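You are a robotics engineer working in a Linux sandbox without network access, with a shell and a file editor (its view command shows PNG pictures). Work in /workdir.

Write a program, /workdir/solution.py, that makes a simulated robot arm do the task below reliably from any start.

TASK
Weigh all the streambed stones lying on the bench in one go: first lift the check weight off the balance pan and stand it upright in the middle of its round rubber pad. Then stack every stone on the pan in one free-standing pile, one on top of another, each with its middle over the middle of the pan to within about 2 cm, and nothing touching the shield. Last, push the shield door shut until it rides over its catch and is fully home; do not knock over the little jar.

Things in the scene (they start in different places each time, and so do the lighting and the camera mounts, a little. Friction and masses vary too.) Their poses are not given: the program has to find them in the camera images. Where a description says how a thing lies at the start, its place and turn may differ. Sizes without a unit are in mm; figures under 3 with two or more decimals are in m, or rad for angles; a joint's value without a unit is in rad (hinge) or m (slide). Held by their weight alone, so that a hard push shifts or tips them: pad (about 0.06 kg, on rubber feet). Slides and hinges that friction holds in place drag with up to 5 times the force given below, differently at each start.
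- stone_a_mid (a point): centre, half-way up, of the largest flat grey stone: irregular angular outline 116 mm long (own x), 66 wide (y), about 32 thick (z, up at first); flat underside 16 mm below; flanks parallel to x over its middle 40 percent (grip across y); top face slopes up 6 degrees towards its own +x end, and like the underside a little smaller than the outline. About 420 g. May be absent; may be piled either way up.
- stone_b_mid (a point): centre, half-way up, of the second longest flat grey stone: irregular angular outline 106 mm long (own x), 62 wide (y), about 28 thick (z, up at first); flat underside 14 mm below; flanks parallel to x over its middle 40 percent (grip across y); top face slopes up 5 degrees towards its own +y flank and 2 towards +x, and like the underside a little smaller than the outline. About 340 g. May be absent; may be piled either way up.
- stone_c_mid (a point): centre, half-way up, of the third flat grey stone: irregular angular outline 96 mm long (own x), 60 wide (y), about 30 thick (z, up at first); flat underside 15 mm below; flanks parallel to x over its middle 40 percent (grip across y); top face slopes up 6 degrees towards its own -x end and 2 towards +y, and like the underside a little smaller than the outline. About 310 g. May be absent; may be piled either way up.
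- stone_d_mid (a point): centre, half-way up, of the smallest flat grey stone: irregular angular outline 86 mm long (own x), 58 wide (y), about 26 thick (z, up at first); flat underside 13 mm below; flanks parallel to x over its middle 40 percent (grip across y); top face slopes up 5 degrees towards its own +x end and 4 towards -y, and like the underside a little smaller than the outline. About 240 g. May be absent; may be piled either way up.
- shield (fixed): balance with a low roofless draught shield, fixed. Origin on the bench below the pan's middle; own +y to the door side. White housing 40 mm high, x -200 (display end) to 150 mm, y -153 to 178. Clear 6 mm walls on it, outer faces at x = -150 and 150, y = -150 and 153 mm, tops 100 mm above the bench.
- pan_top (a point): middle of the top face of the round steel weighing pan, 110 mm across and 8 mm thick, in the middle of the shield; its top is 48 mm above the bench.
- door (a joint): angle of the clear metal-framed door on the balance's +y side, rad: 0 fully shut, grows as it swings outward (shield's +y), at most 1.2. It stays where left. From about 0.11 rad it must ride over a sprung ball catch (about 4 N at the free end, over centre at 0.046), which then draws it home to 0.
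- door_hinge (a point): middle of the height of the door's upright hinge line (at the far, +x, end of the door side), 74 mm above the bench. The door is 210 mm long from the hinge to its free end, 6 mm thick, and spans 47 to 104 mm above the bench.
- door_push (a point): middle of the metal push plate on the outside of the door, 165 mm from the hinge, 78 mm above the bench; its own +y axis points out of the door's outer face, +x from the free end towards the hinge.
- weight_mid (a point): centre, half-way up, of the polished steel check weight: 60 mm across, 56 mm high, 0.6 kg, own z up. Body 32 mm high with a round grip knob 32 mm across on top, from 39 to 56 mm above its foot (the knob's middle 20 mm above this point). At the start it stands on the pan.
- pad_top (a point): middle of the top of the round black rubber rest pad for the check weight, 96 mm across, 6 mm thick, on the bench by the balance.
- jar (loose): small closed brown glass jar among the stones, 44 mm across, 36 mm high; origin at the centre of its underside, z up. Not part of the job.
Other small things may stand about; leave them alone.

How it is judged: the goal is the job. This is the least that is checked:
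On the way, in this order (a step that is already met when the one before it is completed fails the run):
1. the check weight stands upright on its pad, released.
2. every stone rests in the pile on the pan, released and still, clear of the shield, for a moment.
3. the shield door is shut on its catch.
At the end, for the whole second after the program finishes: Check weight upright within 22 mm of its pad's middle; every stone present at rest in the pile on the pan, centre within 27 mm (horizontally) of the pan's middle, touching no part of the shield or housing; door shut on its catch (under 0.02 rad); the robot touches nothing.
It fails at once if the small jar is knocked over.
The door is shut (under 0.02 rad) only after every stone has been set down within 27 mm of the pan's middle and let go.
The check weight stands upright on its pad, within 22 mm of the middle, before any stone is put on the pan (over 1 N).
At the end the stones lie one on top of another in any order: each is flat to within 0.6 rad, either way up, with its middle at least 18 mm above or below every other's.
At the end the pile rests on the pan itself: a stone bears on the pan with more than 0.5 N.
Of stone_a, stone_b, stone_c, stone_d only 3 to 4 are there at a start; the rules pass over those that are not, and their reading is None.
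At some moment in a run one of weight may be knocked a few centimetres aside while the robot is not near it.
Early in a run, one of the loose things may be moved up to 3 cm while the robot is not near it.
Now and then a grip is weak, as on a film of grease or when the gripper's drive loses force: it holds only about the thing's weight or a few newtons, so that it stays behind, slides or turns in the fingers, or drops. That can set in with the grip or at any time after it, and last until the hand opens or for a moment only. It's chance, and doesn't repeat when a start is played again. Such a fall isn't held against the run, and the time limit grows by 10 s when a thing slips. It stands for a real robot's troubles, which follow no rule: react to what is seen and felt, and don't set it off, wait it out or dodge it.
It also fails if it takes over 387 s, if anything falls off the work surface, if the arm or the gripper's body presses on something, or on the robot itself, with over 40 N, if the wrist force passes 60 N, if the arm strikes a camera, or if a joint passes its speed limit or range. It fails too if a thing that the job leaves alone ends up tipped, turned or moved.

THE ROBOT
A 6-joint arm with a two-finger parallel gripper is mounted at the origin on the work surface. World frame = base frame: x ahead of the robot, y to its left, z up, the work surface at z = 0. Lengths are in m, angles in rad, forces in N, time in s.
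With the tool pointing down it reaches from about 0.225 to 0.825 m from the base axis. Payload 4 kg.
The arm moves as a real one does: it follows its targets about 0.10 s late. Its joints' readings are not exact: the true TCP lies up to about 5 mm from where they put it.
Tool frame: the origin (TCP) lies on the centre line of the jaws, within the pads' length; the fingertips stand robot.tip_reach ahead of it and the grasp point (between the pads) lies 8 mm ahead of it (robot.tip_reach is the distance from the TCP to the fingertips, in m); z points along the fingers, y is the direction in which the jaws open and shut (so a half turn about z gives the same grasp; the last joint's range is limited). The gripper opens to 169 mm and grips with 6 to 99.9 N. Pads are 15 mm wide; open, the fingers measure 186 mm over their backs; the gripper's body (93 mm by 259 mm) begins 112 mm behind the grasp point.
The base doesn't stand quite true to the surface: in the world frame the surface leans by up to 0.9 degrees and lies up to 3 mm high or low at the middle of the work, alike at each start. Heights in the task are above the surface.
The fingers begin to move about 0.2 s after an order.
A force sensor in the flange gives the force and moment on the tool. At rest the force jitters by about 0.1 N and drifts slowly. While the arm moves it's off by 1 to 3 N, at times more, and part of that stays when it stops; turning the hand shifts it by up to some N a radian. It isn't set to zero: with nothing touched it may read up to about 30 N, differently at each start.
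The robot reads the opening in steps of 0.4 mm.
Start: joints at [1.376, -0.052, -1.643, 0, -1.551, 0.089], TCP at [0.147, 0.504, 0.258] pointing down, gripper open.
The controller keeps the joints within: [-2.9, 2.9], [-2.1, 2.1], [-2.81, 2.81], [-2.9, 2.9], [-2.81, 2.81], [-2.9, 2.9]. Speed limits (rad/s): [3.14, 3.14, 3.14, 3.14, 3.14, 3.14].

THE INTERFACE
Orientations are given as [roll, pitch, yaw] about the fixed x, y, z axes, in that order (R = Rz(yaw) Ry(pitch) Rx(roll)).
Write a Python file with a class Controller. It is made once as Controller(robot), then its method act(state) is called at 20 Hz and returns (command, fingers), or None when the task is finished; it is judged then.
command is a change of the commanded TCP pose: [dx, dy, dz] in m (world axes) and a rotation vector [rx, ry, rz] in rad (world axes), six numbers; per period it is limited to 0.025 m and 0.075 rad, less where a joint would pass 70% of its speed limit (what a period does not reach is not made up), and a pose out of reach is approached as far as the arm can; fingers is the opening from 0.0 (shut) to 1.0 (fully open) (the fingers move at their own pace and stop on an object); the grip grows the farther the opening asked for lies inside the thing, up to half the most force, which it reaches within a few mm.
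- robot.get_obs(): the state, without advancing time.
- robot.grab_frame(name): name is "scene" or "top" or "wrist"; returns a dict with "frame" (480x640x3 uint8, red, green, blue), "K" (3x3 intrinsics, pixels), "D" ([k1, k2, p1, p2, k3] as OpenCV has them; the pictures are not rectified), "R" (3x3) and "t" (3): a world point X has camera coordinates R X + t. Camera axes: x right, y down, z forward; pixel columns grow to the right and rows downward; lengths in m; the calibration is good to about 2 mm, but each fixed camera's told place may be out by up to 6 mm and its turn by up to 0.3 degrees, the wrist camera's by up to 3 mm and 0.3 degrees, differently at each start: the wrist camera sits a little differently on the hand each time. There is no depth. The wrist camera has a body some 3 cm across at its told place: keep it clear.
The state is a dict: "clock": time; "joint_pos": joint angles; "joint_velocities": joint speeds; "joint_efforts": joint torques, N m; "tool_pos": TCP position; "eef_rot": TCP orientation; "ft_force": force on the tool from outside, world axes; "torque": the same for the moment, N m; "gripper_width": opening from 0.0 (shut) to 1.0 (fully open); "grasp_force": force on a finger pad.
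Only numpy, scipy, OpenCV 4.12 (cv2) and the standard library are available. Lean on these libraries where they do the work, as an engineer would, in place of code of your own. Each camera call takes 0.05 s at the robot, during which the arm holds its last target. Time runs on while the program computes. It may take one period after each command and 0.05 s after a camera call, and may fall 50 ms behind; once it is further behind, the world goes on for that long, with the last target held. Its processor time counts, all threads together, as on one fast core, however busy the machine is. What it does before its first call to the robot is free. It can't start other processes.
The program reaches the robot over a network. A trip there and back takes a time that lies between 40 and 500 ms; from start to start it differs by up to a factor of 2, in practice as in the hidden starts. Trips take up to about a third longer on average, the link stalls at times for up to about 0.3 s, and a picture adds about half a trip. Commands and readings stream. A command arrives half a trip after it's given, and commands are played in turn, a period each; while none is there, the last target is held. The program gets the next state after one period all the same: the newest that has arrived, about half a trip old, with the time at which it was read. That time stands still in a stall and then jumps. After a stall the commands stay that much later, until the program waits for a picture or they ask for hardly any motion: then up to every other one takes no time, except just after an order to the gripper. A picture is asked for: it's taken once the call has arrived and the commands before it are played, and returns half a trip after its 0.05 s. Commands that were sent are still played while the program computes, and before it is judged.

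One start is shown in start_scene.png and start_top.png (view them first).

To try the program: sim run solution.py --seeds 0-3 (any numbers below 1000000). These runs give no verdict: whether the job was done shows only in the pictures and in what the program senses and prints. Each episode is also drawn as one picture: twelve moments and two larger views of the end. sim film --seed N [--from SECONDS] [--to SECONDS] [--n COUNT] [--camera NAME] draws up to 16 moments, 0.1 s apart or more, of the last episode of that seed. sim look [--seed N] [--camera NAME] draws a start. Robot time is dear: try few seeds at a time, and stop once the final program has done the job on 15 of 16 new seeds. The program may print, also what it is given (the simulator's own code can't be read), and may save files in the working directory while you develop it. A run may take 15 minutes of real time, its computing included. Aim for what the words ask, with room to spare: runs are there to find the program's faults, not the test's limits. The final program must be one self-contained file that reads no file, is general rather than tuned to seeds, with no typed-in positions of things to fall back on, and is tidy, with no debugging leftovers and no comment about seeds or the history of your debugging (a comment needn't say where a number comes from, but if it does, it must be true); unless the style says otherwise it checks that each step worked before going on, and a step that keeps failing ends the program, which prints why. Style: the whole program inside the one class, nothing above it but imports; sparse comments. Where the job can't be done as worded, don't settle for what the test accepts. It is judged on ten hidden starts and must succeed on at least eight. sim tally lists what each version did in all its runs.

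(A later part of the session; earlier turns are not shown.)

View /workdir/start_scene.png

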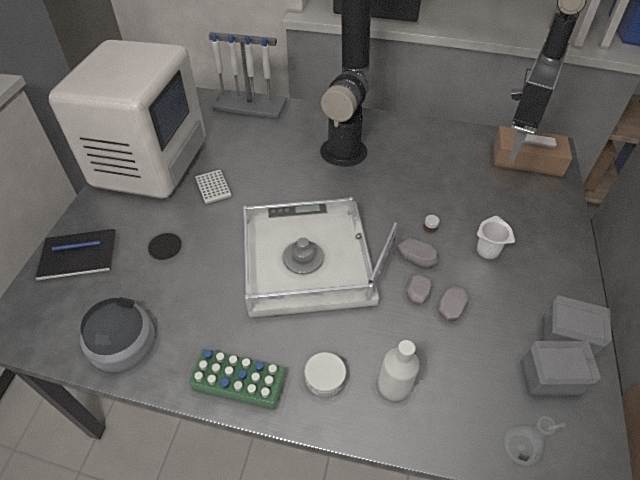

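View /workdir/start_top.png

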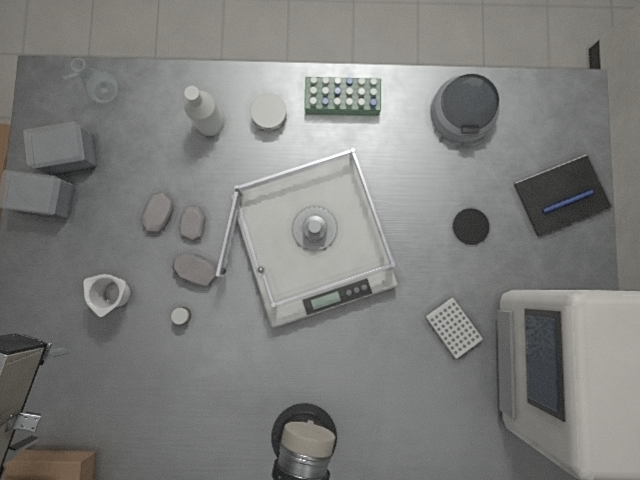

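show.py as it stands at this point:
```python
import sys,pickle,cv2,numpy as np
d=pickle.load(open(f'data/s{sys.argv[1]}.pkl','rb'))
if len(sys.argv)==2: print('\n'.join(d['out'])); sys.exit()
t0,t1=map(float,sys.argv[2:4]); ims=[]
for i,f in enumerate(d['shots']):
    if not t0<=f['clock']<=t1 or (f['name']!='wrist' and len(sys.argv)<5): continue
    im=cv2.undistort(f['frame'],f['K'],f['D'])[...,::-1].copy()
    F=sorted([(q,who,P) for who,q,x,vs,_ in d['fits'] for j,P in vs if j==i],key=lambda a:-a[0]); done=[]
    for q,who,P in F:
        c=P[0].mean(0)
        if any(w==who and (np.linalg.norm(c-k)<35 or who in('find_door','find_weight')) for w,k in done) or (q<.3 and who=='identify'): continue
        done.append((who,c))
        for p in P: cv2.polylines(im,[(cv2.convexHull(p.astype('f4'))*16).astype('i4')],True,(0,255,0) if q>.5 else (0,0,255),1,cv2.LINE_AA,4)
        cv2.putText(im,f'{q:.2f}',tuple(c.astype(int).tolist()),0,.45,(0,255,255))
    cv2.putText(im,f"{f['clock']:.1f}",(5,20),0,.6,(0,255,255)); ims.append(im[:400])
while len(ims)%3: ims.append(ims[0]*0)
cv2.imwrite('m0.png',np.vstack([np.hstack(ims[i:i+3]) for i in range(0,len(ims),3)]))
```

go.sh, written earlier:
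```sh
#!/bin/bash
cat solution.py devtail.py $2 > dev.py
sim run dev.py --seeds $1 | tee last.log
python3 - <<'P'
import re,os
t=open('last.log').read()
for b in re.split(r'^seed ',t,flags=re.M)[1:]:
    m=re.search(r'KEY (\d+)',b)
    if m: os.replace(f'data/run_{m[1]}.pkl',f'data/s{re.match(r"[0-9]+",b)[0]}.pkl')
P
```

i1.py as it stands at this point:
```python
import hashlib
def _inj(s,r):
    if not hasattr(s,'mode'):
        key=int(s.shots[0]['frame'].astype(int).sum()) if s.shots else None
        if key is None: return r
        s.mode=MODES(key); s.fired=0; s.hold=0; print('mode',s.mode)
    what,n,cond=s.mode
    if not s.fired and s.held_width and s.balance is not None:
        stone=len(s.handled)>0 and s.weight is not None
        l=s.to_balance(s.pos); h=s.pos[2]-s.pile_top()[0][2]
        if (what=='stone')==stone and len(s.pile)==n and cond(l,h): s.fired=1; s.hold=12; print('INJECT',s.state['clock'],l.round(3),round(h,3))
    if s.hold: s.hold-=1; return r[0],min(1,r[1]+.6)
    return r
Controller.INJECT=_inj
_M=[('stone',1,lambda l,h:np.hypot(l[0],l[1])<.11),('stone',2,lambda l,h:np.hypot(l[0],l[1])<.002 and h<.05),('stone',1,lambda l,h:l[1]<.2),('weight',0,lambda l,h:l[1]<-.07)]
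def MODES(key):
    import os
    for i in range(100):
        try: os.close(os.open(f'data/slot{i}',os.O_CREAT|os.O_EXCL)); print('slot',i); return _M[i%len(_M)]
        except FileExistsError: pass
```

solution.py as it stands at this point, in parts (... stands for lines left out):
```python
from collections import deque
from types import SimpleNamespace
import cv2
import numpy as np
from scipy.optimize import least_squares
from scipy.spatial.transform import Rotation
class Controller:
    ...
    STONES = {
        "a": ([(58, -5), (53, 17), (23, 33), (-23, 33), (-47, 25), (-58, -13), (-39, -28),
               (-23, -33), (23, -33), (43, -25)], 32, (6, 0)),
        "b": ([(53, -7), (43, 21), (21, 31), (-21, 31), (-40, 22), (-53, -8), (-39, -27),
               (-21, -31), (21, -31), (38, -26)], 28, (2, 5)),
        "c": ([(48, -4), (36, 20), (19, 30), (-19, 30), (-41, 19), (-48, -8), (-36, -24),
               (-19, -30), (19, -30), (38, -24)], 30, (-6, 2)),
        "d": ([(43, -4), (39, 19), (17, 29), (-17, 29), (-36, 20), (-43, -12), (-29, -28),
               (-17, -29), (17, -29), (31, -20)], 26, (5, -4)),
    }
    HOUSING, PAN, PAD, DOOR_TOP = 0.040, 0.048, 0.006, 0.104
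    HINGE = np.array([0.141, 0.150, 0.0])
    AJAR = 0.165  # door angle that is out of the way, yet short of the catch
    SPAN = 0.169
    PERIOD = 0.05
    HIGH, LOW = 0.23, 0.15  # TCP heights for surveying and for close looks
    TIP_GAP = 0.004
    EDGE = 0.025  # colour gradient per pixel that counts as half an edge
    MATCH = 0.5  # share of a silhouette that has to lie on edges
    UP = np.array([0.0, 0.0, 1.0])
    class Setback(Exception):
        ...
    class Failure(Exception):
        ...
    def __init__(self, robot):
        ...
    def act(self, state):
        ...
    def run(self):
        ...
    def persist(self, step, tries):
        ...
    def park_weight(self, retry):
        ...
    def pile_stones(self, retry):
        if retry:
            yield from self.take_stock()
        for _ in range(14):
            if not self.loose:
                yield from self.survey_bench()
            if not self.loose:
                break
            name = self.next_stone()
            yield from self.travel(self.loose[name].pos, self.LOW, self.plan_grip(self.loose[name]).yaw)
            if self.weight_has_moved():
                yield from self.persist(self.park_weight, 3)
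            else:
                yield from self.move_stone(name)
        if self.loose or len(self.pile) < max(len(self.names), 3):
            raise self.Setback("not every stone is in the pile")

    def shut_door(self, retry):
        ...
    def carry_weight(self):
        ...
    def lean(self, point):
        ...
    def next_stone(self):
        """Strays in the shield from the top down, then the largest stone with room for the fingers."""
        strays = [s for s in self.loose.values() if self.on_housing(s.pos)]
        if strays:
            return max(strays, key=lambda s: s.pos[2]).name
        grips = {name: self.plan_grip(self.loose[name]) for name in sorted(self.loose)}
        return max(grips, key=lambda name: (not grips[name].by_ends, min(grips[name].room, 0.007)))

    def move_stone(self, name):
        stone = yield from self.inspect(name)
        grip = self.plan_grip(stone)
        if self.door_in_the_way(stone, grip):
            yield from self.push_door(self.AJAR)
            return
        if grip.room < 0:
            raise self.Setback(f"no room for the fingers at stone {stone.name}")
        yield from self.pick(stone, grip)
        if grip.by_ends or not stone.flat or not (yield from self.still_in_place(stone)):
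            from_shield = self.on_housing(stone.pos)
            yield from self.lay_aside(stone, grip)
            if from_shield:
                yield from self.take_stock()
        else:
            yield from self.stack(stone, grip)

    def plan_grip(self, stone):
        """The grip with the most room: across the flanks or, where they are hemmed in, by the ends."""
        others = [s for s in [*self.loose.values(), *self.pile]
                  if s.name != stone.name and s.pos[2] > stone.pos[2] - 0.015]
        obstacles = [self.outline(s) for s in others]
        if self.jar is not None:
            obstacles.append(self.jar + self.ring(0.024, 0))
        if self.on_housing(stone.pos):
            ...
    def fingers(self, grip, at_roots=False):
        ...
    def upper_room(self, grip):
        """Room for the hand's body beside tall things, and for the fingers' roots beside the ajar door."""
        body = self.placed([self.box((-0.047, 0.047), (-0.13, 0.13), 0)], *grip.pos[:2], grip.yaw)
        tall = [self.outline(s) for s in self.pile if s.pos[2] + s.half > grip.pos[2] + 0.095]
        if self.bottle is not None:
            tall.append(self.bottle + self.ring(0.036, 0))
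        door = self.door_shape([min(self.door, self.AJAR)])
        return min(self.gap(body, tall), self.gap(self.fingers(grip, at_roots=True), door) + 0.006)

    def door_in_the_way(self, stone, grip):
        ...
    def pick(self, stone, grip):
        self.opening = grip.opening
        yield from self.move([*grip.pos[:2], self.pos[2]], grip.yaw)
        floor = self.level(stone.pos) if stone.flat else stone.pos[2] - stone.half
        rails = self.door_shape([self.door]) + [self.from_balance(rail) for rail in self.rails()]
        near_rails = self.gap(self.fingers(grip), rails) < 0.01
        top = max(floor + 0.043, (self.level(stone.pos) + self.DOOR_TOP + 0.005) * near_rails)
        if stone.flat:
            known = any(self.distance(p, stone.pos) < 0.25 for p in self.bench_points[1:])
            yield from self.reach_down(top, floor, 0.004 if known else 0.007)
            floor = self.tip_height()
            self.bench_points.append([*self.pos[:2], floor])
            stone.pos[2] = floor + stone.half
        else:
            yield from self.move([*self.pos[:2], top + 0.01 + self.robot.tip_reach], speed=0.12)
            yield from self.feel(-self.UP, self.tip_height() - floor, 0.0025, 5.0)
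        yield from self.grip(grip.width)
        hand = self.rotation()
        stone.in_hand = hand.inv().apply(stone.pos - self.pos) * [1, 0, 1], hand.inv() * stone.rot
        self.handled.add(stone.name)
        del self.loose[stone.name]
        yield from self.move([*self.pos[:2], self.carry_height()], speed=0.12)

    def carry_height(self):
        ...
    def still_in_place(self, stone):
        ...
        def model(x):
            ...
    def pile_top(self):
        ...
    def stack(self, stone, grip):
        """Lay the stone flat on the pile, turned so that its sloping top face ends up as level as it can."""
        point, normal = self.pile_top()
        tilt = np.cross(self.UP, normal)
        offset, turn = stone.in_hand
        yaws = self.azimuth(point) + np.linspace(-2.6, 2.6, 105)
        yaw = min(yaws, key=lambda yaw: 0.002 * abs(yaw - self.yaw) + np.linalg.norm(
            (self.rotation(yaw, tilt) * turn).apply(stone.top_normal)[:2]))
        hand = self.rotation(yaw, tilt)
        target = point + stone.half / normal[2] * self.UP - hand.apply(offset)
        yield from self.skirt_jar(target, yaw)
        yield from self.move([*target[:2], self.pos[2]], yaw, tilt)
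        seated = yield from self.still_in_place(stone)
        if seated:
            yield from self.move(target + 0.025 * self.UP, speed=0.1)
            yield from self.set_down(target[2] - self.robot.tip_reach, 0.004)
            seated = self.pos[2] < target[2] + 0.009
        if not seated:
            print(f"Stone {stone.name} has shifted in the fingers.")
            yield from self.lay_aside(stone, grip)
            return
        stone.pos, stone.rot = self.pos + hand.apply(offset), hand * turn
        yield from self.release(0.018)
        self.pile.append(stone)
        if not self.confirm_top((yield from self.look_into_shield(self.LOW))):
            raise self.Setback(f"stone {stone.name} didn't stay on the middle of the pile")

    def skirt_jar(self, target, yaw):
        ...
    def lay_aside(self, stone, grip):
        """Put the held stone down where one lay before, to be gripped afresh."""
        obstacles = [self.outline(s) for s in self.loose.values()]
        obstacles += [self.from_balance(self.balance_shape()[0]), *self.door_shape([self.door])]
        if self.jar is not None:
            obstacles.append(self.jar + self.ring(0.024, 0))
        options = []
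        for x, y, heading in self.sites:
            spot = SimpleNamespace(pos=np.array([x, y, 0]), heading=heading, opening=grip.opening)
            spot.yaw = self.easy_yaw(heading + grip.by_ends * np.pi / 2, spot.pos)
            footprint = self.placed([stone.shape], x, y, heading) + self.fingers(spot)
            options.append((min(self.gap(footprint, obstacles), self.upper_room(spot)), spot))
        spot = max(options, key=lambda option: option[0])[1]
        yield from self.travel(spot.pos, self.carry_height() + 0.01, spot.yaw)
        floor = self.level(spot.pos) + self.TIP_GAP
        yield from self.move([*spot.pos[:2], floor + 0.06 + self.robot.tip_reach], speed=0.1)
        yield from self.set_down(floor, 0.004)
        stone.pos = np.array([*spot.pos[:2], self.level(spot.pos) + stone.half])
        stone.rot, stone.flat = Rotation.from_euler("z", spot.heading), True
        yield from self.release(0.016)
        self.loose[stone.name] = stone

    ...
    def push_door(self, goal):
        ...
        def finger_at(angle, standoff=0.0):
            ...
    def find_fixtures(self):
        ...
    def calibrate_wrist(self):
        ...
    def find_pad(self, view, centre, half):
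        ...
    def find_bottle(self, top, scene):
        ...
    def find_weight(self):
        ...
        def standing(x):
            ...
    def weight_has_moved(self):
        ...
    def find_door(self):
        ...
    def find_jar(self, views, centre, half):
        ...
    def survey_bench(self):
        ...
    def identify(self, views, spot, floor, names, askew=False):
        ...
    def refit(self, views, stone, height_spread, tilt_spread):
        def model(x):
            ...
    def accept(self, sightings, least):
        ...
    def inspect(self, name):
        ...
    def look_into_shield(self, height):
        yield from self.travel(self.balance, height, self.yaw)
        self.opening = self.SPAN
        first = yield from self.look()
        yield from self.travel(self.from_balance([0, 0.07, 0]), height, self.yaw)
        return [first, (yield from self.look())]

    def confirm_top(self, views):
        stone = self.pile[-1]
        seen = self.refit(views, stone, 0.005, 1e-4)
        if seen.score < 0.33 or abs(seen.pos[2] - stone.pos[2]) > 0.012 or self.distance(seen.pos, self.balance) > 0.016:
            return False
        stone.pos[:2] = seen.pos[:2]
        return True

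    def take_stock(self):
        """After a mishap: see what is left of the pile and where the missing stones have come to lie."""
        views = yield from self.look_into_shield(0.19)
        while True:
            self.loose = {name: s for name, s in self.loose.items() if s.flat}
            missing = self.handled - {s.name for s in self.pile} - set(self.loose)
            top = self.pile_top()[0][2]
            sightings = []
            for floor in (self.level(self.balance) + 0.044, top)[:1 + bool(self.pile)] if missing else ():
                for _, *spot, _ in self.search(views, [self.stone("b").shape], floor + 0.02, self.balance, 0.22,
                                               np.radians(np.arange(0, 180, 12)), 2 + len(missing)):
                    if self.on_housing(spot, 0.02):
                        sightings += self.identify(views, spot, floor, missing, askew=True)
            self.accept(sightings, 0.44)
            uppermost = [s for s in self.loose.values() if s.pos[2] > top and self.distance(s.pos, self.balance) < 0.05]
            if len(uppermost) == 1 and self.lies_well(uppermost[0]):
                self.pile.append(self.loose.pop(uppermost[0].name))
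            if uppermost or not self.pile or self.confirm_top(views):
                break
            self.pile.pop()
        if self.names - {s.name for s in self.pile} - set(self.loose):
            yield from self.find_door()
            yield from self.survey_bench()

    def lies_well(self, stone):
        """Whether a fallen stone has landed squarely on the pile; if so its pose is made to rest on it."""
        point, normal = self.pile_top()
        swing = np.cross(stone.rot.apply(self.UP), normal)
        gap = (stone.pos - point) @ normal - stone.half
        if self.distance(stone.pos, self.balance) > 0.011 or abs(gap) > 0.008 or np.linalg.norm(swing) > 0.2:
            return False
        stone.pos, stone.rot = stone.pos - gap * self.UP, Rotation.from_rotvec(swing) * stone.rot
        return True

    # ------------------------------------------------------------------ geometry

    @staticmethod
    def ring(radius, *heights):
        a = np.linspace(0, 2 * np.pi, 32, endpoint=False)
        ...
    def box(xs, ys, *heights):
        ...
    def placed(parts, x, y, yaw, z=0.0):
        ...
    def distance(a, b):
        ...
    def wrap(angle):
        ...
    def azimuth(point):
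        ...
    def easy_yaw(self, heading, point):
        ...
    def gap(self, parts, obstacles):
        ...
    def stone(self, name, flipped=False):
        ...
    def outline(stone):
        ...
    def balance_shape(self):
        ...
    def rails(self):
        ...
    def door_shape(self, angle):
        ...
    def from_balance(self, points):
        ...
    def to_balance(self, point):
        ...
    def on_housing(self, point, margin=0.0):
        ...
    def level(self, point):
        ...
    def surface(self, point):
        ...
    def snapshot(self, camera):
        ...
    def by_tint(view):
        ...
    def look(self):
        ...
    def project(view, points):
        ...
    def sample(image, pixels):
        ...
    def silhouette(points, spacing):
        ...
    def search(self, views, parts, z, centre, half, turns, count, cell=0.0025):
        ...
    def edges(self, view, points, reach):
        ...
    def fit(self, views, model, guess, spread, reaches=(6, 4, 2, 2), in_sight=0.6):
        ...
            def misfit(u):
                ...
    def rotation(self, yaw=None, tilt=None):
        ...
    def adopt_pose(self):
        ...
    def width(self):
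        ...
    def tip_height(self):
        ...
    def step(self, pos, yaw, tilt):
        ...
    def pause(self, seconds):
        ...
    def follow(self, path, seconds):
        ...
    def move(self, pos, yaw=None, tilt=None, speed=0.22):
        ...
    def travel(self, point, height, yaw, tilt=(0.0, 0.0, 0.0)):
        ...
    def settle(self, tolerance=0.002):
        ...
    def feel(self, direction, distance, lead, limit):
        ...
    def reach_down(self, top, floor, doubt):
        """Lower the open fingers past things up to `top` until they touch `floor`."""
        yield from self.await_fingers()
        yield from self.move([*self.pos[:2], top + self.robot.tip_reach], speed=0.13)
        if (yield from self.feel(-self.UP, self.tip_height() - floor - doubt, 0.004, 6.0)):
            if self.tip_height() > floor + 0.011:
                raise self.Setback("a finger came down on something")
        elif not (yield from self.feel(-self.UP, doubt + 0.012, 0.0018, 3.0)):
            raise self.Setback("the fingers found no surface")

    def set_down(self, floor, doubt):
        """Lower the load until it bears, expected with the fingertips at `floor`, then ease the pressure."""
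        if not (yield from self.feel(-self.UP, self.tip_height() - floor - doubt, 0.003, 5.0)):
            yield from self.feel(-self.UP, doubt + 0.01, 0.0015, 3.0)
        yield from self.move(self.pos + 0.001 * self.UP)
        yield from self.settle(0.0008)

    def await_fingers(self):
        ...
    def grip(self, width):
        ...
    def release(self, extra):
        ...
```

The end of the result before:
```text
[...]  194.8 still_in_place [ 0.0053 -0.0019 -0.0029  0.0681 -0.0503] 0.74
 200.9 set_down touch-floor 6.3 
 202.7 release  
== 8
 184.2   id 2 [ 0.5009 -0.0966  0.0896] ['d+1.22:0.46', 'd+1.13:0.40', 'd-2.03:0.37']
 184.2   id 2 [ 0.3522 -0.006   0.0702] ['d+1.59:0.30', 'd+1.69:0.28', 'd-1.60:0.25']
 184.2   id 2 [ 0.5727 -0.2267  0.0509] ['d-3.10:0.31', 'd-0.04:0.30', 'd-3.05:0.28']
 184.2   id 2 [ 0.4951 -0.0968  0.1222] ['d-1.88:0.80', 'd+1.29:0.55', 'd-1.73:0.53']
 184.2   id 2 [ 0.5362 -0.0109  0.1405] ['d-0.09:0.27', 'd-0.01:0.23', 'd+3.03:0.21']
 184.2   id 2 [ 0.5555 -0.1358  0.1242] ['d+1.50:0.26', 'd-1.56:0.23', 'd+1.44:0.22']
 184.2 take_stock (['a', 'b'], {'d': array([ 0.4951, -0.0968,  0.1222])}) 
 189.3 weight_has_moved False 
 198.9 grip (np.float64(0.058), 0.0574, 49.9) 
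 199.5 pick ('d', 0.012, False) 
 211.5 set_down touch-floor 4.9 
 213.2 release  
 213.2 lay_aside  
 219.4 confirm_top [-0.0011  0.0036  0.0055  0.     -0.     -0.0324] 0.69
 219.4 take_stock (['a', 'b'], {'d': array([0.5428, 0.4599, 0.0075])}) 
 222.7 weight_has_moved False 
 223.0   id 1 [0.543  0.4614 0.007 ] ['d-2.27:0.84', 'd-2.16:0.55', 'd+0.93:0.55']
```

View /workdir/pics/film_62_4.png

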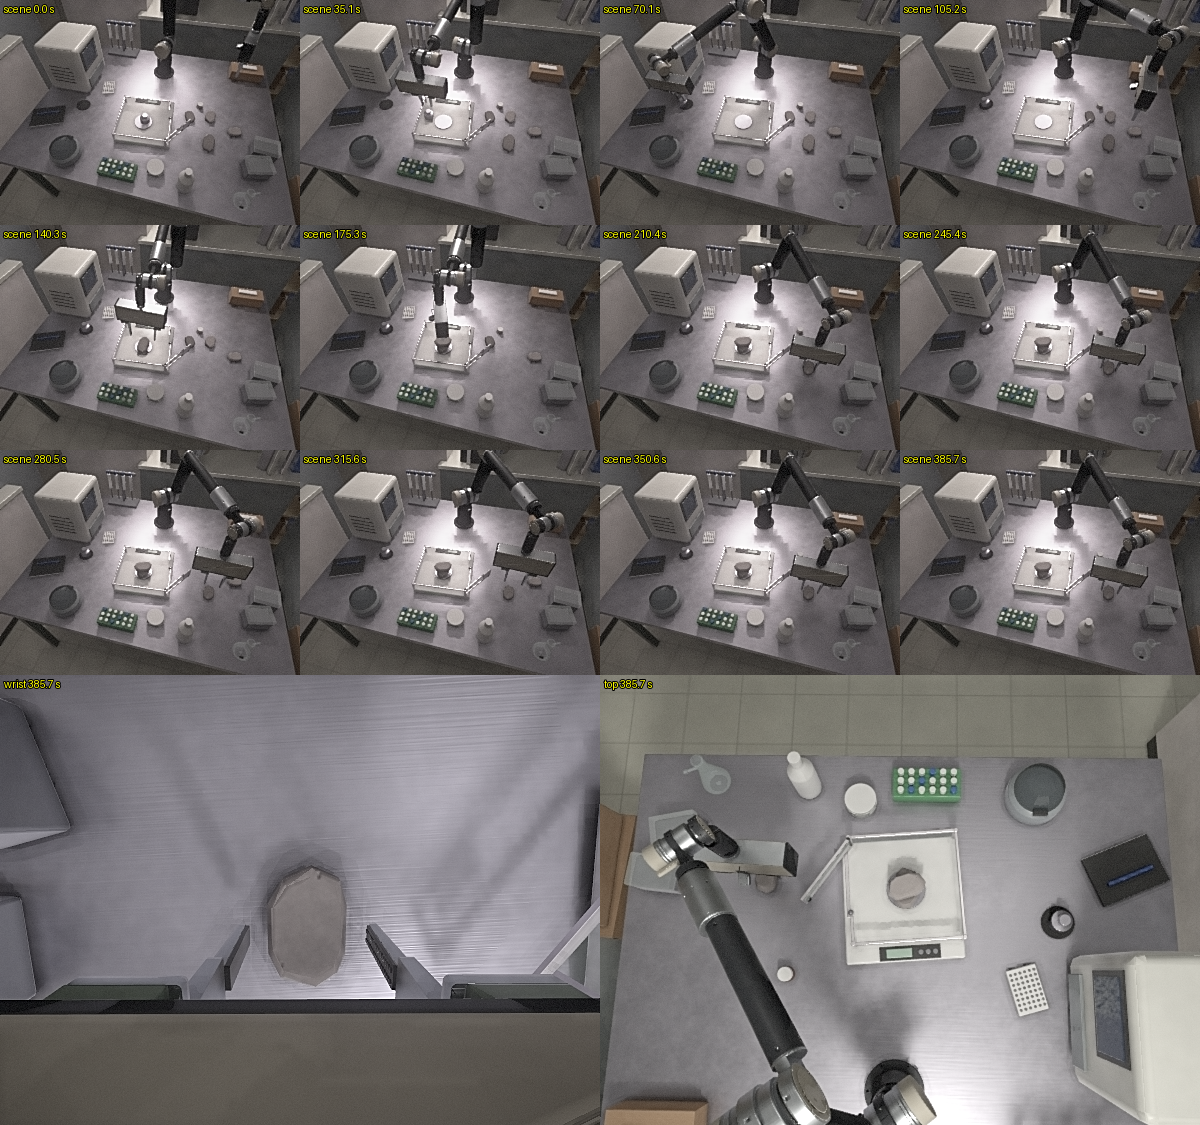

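```bash
cd /workdir; for s in 4 5 7 8 3 12 18 30; do echo == $s; python3 show.py $s | grep -e still_in | head -9; done; python3 show.py 4 193 196; cp m0.png m1.png;  python3 show.py 5 123 126; cp m0.png m2.png; python3 show.py 7 134 139; cp m0.png m3.png;  python3 show.py 8 182 185; python3 -c "
import cv2,numpy as np
cv2.imwrite('m0.png',np.vstack([cv2.imread(f'm{i}.png') for i in (1,2,3,0)]))"
```

View /workdir/m0.png

```text
== 4
 124.6 still_in_place [ 0.0006  0.0001 -0.0017 -0.0461  0.0148] 0.78
 127.7 still_in_place [ 0.0007 -0.0002 -0.0018 -0.0251  0.0145] 0.79
 159.0 still_in_place [ 0.0003  0.0004 -0.0017 -0.079   0.0133] 0.82
 162.7 still_in_place [ 0.0008  0.0002 -0.0022 -0.0763  0.0108] 0.74
 194.4 still_in_place [ 0.0006  0.0006 -0.0012 -0.2663  0.022 ] 0.73
 228.8 still_in_place [ 0.0004  0.0007 -0.0012 -0.2866  0.0253] 0.72
 261.9 still_in_place [ 0.0008  0.0007 -0.0014 -0.2778  0.0296] 0.72
 295.7 still_in_place [ 0.0005  0.0007 -0.001  -0.2665  0.038 ] 0.73
 326.9 still_in_place [ 0.0007  0.0007 -0.0008 -0.2792  0.0383] 0.73
== 5
  85.0 still_in_place [ 0.0001  0.0001 -0.0041 -0.0581 -0.0036] 0.81
  87.8 still_in_place [ 0.0008 -0.0002 -0.0045 -0.0377 -0.0041] 0.81
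 118.5 still_in_place [-0.     -0.0008 -0.0045 -0.2151  0.014 ] 0.65
 242.8 still_in_place [ 0.001  -0.0008 -0.0052 -0.1181 -0.0062] 0.81
 249.5 still_in_place [ 0.0008 -0.0005 -0.0039 -0.1108  0.0025] 0.8
 281.5 still_in_place [-0.     -0.0007 -0.003  -0.0517 -0.012 ] 0.76
 284.3 still_in_place [-0.0021  0.0008 -0.0012  0.0894 -0.0153] 0.67
== 7
 100.4 still_in_place [-0.     -0.0004 -0.0005 -0.0616  0.01  ] 0.73
 103.3 still_in_place [ 0.0003  0.      0.0002 -0.0344 -0.0081] 0.72
 131.0 still_in_place [-0.0004 -0.0006 -0.0024 -0.0008  0.0127] 0.75
 135.0 still_in_place [ 0.0033  0.0009  0.      0.1204 -0.0494] 0.46
 190.8 still_in_place [ 0.0003 -0.0006 -0.0025  0.0002  0.0111] 0.76
 194.8 still_in_place [ 0.0053 -0.0019 -0.0029  0.0681 -0.0503] 0.74
 219.2 still_in_place [-0.0006  0.0001 -0.0004 -0.2549  0.0355] 0.59
 247.3 still_in_place [-0.0001  0.0002 -0.0004 -0.2179  0.0078] 0.66
 251.9 still_in_place [ 0.0002  0.0004 -0.0045 -0.0152  0.0011] 0.59
== 8
 116.3 still_in_place [ 0.0008 -0.0005 -0.0039 -0.0391  0.0067] 0.77
 118.7 still_in_place [ 0.0004 -0.0001 -0.0044 -0.0568  0.0066] 0.78
 145.9 still_in_place [ 0.0001 -0.0008 -0.0011 -0.0887  0.0035] 0.79
 149.3 still_in_place [ 0.0001  0.0004 -0.     -0.1803  0.0097] 0.63
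 175.6 still_in_place [ 0.0002 -0.0008 -0.0023 -0.0858  0.0255] 0.88
 178.6 still_in_place [ 0.0025  0.0002 -0.0059 -0.0984  0.0418] 0.66
 234.0 still_in_place [ 0.0009 -0.0008 -0.0018  0.0643 -0.0224] 0.78
 237.4 still_in_place [ 0.0002 -0.0014 -0.      0.0823 -0.0345] 0.69
== 3
  76.5 still_in_place [ 0.0007  0.0002 -0.0035 -0.0077  0.0264] 0.73
  78.6 still_in_place [ 0.0002  0.0004 -0.0043 -0.0417  0.0113] 0.74
 103.0 still_in_place [-0.0001 -0.     -0.002  -0.075   0.0121] 0.76
 106.3 still_in_place [ 0.      0.0005 -0.0015 -0.0963  0.0086] 0.64
 133.0 still_in_place [-0.0013 -0.0003  0.003  -0.1318  0.0806] 0.67
 135.4 still_in_place [-0.0006  0.0003 -0.003  -0.136   0.0216] 0.59
 160.8 still_in_place [-0.0002  0.0003 -0.0005 -0.1173 -0.0068] 0.82
 163.7 still_in_place [-0.0003  0.0002 -0.0028 -0.0585  0.0155] 0.61
== 12
 110.9 still_in_place [-0.      0.0005 -0.003  -0.0009  0.0231] 0.69
 114.6 still_in_place [-0.0002  0.0006 -0.0029 -0.0266  0.0194] 0.7
 161.3 still_in_place [ 0.0009  0.0008 -0.0037 -0.0295  0.0116] 0.77
 165.0 still_in_place [ 0.0008  0.0005 -0.0046  0.0142  0.0058] 0.76
 190.2 still_in_place [ 0.0006  0.0012 -0.004  -0.1341  0.0073] 0.77
 193.1 still_in_place [ 0.0009  0.0011 -0.0055 -0.1118 -0.0045] 0.73
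 230.7 still_in_place [-0.0001  0.0004 -0.0012 -0.0201  0.0017] 0.79
 233.1 still_in_place [ 0.0011  0.0019 -0.0053  0.0807  0.048 ] 0.78
== 18
  91.6 still_in_place [-0.0002  0.0003 -0.0039 -0.0712 -0.0017] 0.74
  94.7 still_in_place [-0.0002  0.0005 -0.0032 -0.0534 -0.0086] 0.75
 125.8 still_in_place [-0.0003  0.0003 -0.001  -0.0177 -0.0187] 0.84
 131.5 still_in_place [ 0.0006  0.0005 -0.002  -0.0284  0.0004] 0.8
 163.8 still_in_place [-0.      0.0004 -0.0026 -0.1593 -0.0011] 0.81
 168.5 still_in_place [ 0.0005  0.0007 -0.0032 -0.1118  0.0288] 0.63
 224.2 still_in_place [-0.0007  0.0002 -0.0007 -0.1585  0.0076] 0.9
 226.6 still_in_place [-0.0006  0.0005 -0.001  -0.1744 -0.0109] 0.81
== 30
 113.6 still_in_place [ 0.0002  0.0005 -0.0041 -0.0665 -0.0004] 0.78
 116.1 still_in_place [ 0.0001  0.0013 -0.0047 -0.0584  0.0015] 0.81
 143.3 still_in_place [-0.0006  0.0003 -0.0015 -0.1332  0.0092] 0.76
 148.3 still_in_place [-0.0009  0.0007 -0.0017 -0.0839  0.0135] 0.65
 177.1 still_in_place [-0.0004  0.0003 -0.0014 -0.1433  0.0054] 0.92
 181.2 still_in_place [ 0.001   0.0007 -0.0053 -0.1005 -0.0114] 0.77
 246.1 still_in_place [-0.0004  0.     -0.0027 -0.1033  0.0036] 0.84
 251.2 still_in_place [-0.0002  0.0007 -0.001  -0.0777 -0.0087] 0.75
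```

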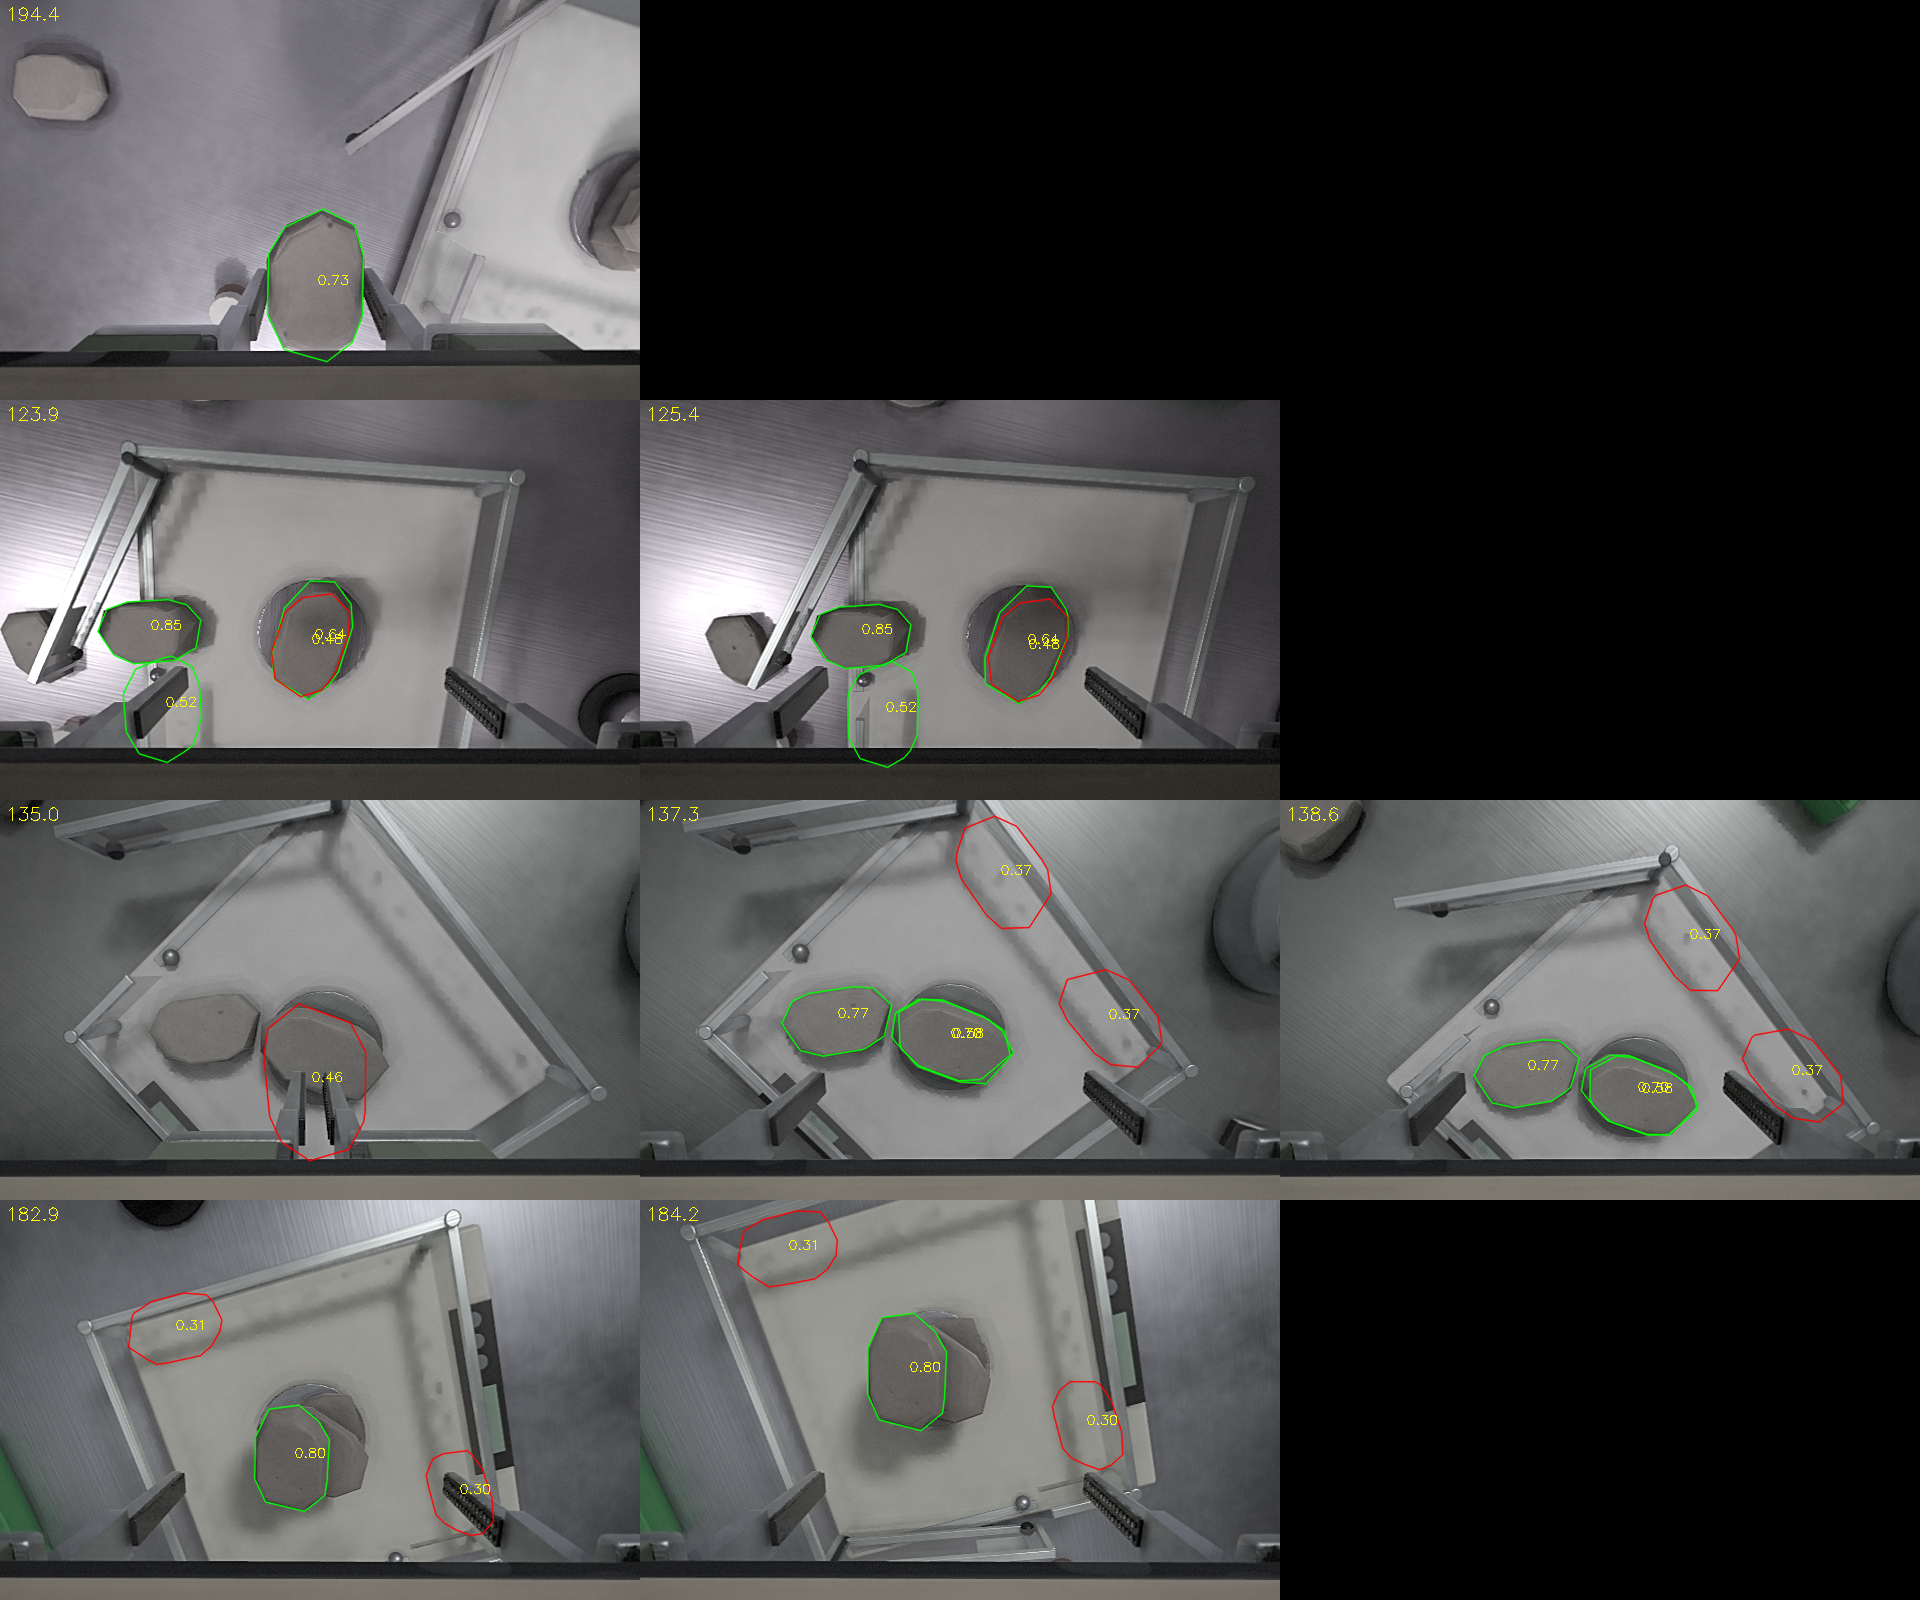

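```bash
cd /workdir; python3 - <<'E'
import re
s=open('/workdir/solution.py').read()
def R(a,b):
    global s
    assert s.count(a)==1,(s.count(a),a); s=s.replace(a,b)
def F(name,new):
    global s
    i=s.index(f'    def {name}(')
    m=re.search(r'\n\n    (def |@|# ---)',s[i:]); s=s[:i]+new.strip('\n')+(s[i+m.start():] if m else '\n')
    s=s.replace('\n\n\n\n    def','\n\n    def')
F('still_in_place','')
F('move_stone','''
    def move_stone(self, name):
        stone = yield from self.inspect(name)
        grip = self.plan_grip(stone)
        in_shield = self.on_housing(stone.pos)
        if not in_shield and self.door_in_the_way(stone, grip):
            yield from self.push_door(self.AJAR)
            if not stone.flat:
                yield from self.take_stock()
            return
        if grip.room < -0.002:
            raise self.Setback(f"no room for the fingers at stone {stone.name}")
        leeway = 0.015 if stone.name in self.handled else 0.009
        yield from self.pick(stone, grip)
        if stone.flat and not grip.by_ends and (yield from self.stack(stone, leeway)):
            return
        yield from self.lay_aside(stone, grip)
        if in_shield:
            yield from self.take_stock()
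''')
F('stack','''
    def stack(self, stone, leeway):
        """Lay the stone flat on the pile, turned so that its sloping top face ends up as level as it can.

        If it touches more than `leeway` too soon it has slid or turned in the fingers, and is kept in hand.
        """
        point, normal = self.pile_top()
        tilt = np.cross(self.UP, normal)
        offset, turn = stone.in_hand
        yaws = self.azimuth(point) + np.linspace(-2.6, 2.6, 105)
        yaw = min(yaws, key=lambda yaw: 0.002 * abs(yaw - self.yaw) + np.linalg.norm(
            (self.rotation(yaw, tilt) * turn).apply(stone.top_normal)[:2]))
        hand = self.rotation(yaw, tilt)
        target = point + stone.half / normal[2] * self.UP - hand.apply(offset)
        yield from self.skirt_jar(target, yaw)
        yield from self.move([*target[:2], self.pos[2]], yaw, tilt)
        yield from self.move(target + 0.042 * self.UP, speed=0.1)
        yield from self.set_down(target[2] - self.robot.tip_reach, 0.005)
        if self.pos[2] > target[2] + leeway:
            print(f"Stone {stone.name} has shifted in the fingers.")
            return False
        stone.pos, stone.rot = self.pos + hand.apply(offset), hand * turn
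        yield from self.release(0.018)
        self.pile.append(stone)
        if not self.confirm_top((yield from self.look_into_shield(self.LOW))):
            raise self.Setback(f"stone {stone.name} didn't stay on the middle of the pile")
        return True
''')
F('confirm_top','''
    def confirm_top(self, views):
        """How well the pile's top stone is seen in its place; 0 if it isn't."""
        stone = self.pile[-1]
        seen = self.refit(views, stone, 0.006, 1e-4)
        if seen.score < 0.4 or abs(seen.pos[2] - stone.pos[2]) > 0.016 or self.distance(seen.pos, self.balance) > 0.016:
            return 0.0
        stone.pos[:2] = seen.pos[:2]
        return seen.score
''')
F('take_stock','''
    def take_stock(self):
        """After a mishap: see what is left of the pile and where the missing stones have come to lie."""
        views = yield from self.look_into_shield(0.19)
        while True:
            self.loose = {name: s for name, s in self.loose.items() if s.flat}
            top = self.pile_top()[0][2]
            standing = self.confirm_top(views) if self.pile else 0.0
            sightings = [s for s in self.find_strays(views, top)
                         if s.score > standing or self.distance(s.pos, self.balance) > 0.025]
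            self.accept(sightings, 0.64)
            uppermost = [s for s in self.loose.values() if s.pos[2] > top and self.distance(s.pos, self.balance) < 0.05]
            if len(uppermost) == 1 and self.lies_well(uppermost[0]):
                self.pile.append(self.loose.pop(uppermost[0].name))
            if uppermost or standing or not self.pile:
                break
            self.pile.pop()
        if self.missing():
            yield from self.find_door()
            yield from self.survey_bench()
            self.accept(sightings, self.MATCH)

    def missing(self):
        return self.names - {s.name for s in self.pile} - set(self.loose)

    def find_strays(self, views, pile_height):
        names, sightings = self.missing() & self.handled, []
        for floor in (self.level(self.balance) + 0.044, pile_height)[:1 + bool(self.pile)] if names else ():
            for _, *spot, _ in self.search(views, [self.stone("b").shape], floor + 0.02, self.balance, 0.22,
                                           np.radians(np.arange(0, 180, 12)), 2 + len(names)):
                if self.on_housing(spot, 0.02):
                    sightings += self.identify(views, spot, floor, names, askew=True)
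        return sightings
''')
R("self.distance(stone.pos, self.balance) > 0.011 or","self.distance(stone.pos, self.balance) > 0.013 or")
R("door = self.door_shape([min(self.door, self.AJAR)])","door = self.door_shape([self.door if self.on_housing(grip.pos) else min(self.door, self.AJAR)])")
R("floor - doubt, 0.004, 6.0)","floor - doubt, 0.006, 6.0)")
R("floor - doubt, 0.003, 5.0)","floor - doubt, 0.004, 5.0)")
R("self.tip_height() - floor, 0.0025, 5.0)","self.tip_height() - floor, 0.004, 5.0)")
R("floor + 0.06 + self.robot.tip_reach","floor + 0.05 + self.robot.tip_reach")
open('/workdir/solution.py','w').write(s)
E
cat inject.py > i2.py; cat >> i2.py <<'E'
_M=[('stone',1,lambda l,h:l[1]<.245),('weight',0,lambda l,h:l[1]<-.15),('turn',1,lambda l,h:False),('ends',1,lambda l,h:False)]
def MODES(key):
    import os
    for i in range(100):
        try: os.close(os.open(f'data/slot{i}',os.O_CREAT|os.O_EXCL)); print('slot',i); return _M[i%len(_M)]
        except FileExistsError: pass
def _pick(s,stone,grip,_o=Controller.pick):
    if s.mode[0]=='turn' and len(s.pile)==1 and not s.fired:
        s.fired=1; grip.pos=grip.pos+.012*stone.rot.apply([1,0,0]); yield from _o(s,stone,grip)
        for d in (.0002,0,-.0002,-.0003,-.0004):
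            s.opening=s.held_width-d; yield from s.pause(.5); print('loosen',d,s.state['grasp_force'])
            if s.state['grasp_force']<3: break
        s.opening=0.; yield from s.pause(.5); print('INJECT turn',s.state['clock'])
    else: yield from _o(s,stone,grip)
Controller.pick=_pick
def _pg(s,stone,_o=Controller.plan_grip):
    g=_o(s,stone)
    if getattr(s,'mode',[0])[0]=='ends' and len(s.pile)==1 and len(s.handled)==1:
        g.by_ends=True; g.yaw=s.easy_yaw(g.yaw+np.pi/2,g.pos); g.width=np.ptp(stone.shape[:,0]); g.opening=g.width+.02
    return g
Controller.plan_grip=_pg
E
rm -f data/slot*; time ./go.sh 4,9,13,21 i2.py
```

```text
seed 4: ran (288.15 s, 7.96 s of it while the program computed)
  peaks (forces smoothed over 0.04 s; joint_speed as a share of its limit): {'wrist_N': 10.94, 'joint_speed': 0.53}
  printed:
    slot 0
    mode ('stone', 1, <function <lambda> at 0x7f7f20d06fc0>)
    INJECT 136.8833 [-0.074  0.238  0.   ] 0.088
    138 s, pile_stones: the load slipped out of the fingers
    Done.
    KEY 124699848
     285.3 END pile [('a', [-0.0, 0.002]), ('c', [-0.0019, 0.0012]), ('b', [0.0008, 0.0008]), ('d', [-0.003, 0.0002])] door 0.0017880588348830305 w [-0.0002  0.0001  0.    ]
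seed 9: ran (201.96 s, 5.26 s of it while the program computed)
  peaks (forces smoothed over 0.04 s; joint_speed as a share of its limit): {'wrist_N': 12.13, 'joint_speed': 0.49}
  printed:
    slot 1
    mode ('weight', 0, <function <lambda> at 0x7f83eadf7060>)
    INJECT 26.4167 [ 0.011 -0.158  0.   ] 0.104
    28 s, park_weight: the load slipped out of the fingers
    Done.
    KEY 101205583
     199.3 END pile [('a', [-0.0001, 0.001]), ('c', [0.0, -0.0004]), ('d', [-0.0016, 0.0014])] door -0.00021721680656955344 w [-0.0036 -0.0006 -0.006 ]
seed 13: ran (236.42 s, 5.57 s of it while the program computed)
  peaks (forces smoothed over 0.04 s; joint_speed as a share of its limit): {'wrist_N': 11.88, 'joint_speed': 0.4}
  printed:
    slot 3
    mode ('ends', 1, <function <lambda> at 0x7f0b445071a0>)
    24 s, park_weight: the load slipped out of the fingers
    The grip is weak; gripping again.
    Done.
    KEY 105444898
     233.9 END pile [('a', [-0.0002, 0.0006]), ('b', [0.0007, 0.0001]), ('c', [0.0002, 0.0017]), ('d', [-0.0013, 0.0032])] door -0.000767738984266618 w [-0.0048  0.0032 -0.006 ]
seed 21: ran (225.65 s, 16.24 s of it while the program computed)
  peaks (forces smoothed over 0.04 s; joint_speed as a share of its limit): {'wrist_N': 10.4, 'joint_speed': 0.4}
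  printed:
    slot 2
    mode ('turn', 1, <function <lambda> at 0x7f8fa5307100>)
    loosen 0.0002 49.94451419173856
    loosen 0 12.85186679335311
    loosen -0.0002 7.0733299548737705
    loosen -0.0003 4.2689215717837214
    loosen -0.0004 1.1220903739506127e-05
    123 s, pile_stones: the load slipped out of the fingers
    171 s, pile_stones: not every stone is in the pile
    183 s, pile_stones: not every stone is in the pile
    193 s, pile_stones: not every stone is in the pile
    203 s, pile_stones: not every stone is in the pile
    213 s, pile_stones: not every stone is in the pile
    223 s, pile_stones: not every stone is in the pile
    Giving up: pile_stones went wrong 7 times.
    KEY 110062663
     222.8 END pile [('a', [0.0009, -0.0005]), ('d', [-0.0002, 0.0029])] door 0.179499803301234 w [-0.0036  0.0014 -0.006 ]
seed 4 drawn, picture: /workdir/pics/film_66_4.png
seed 9 drawn, picture: /workdir/pics/film_66_9.png
seed 13 drawn, picture: /workdir/pics/film_66_13.png
seed 21 drawn, picture: /workdir/pics/film_66_21.png
4 run

real	4m18.953s
user	0m0.047s
sys	0m0.019s
```

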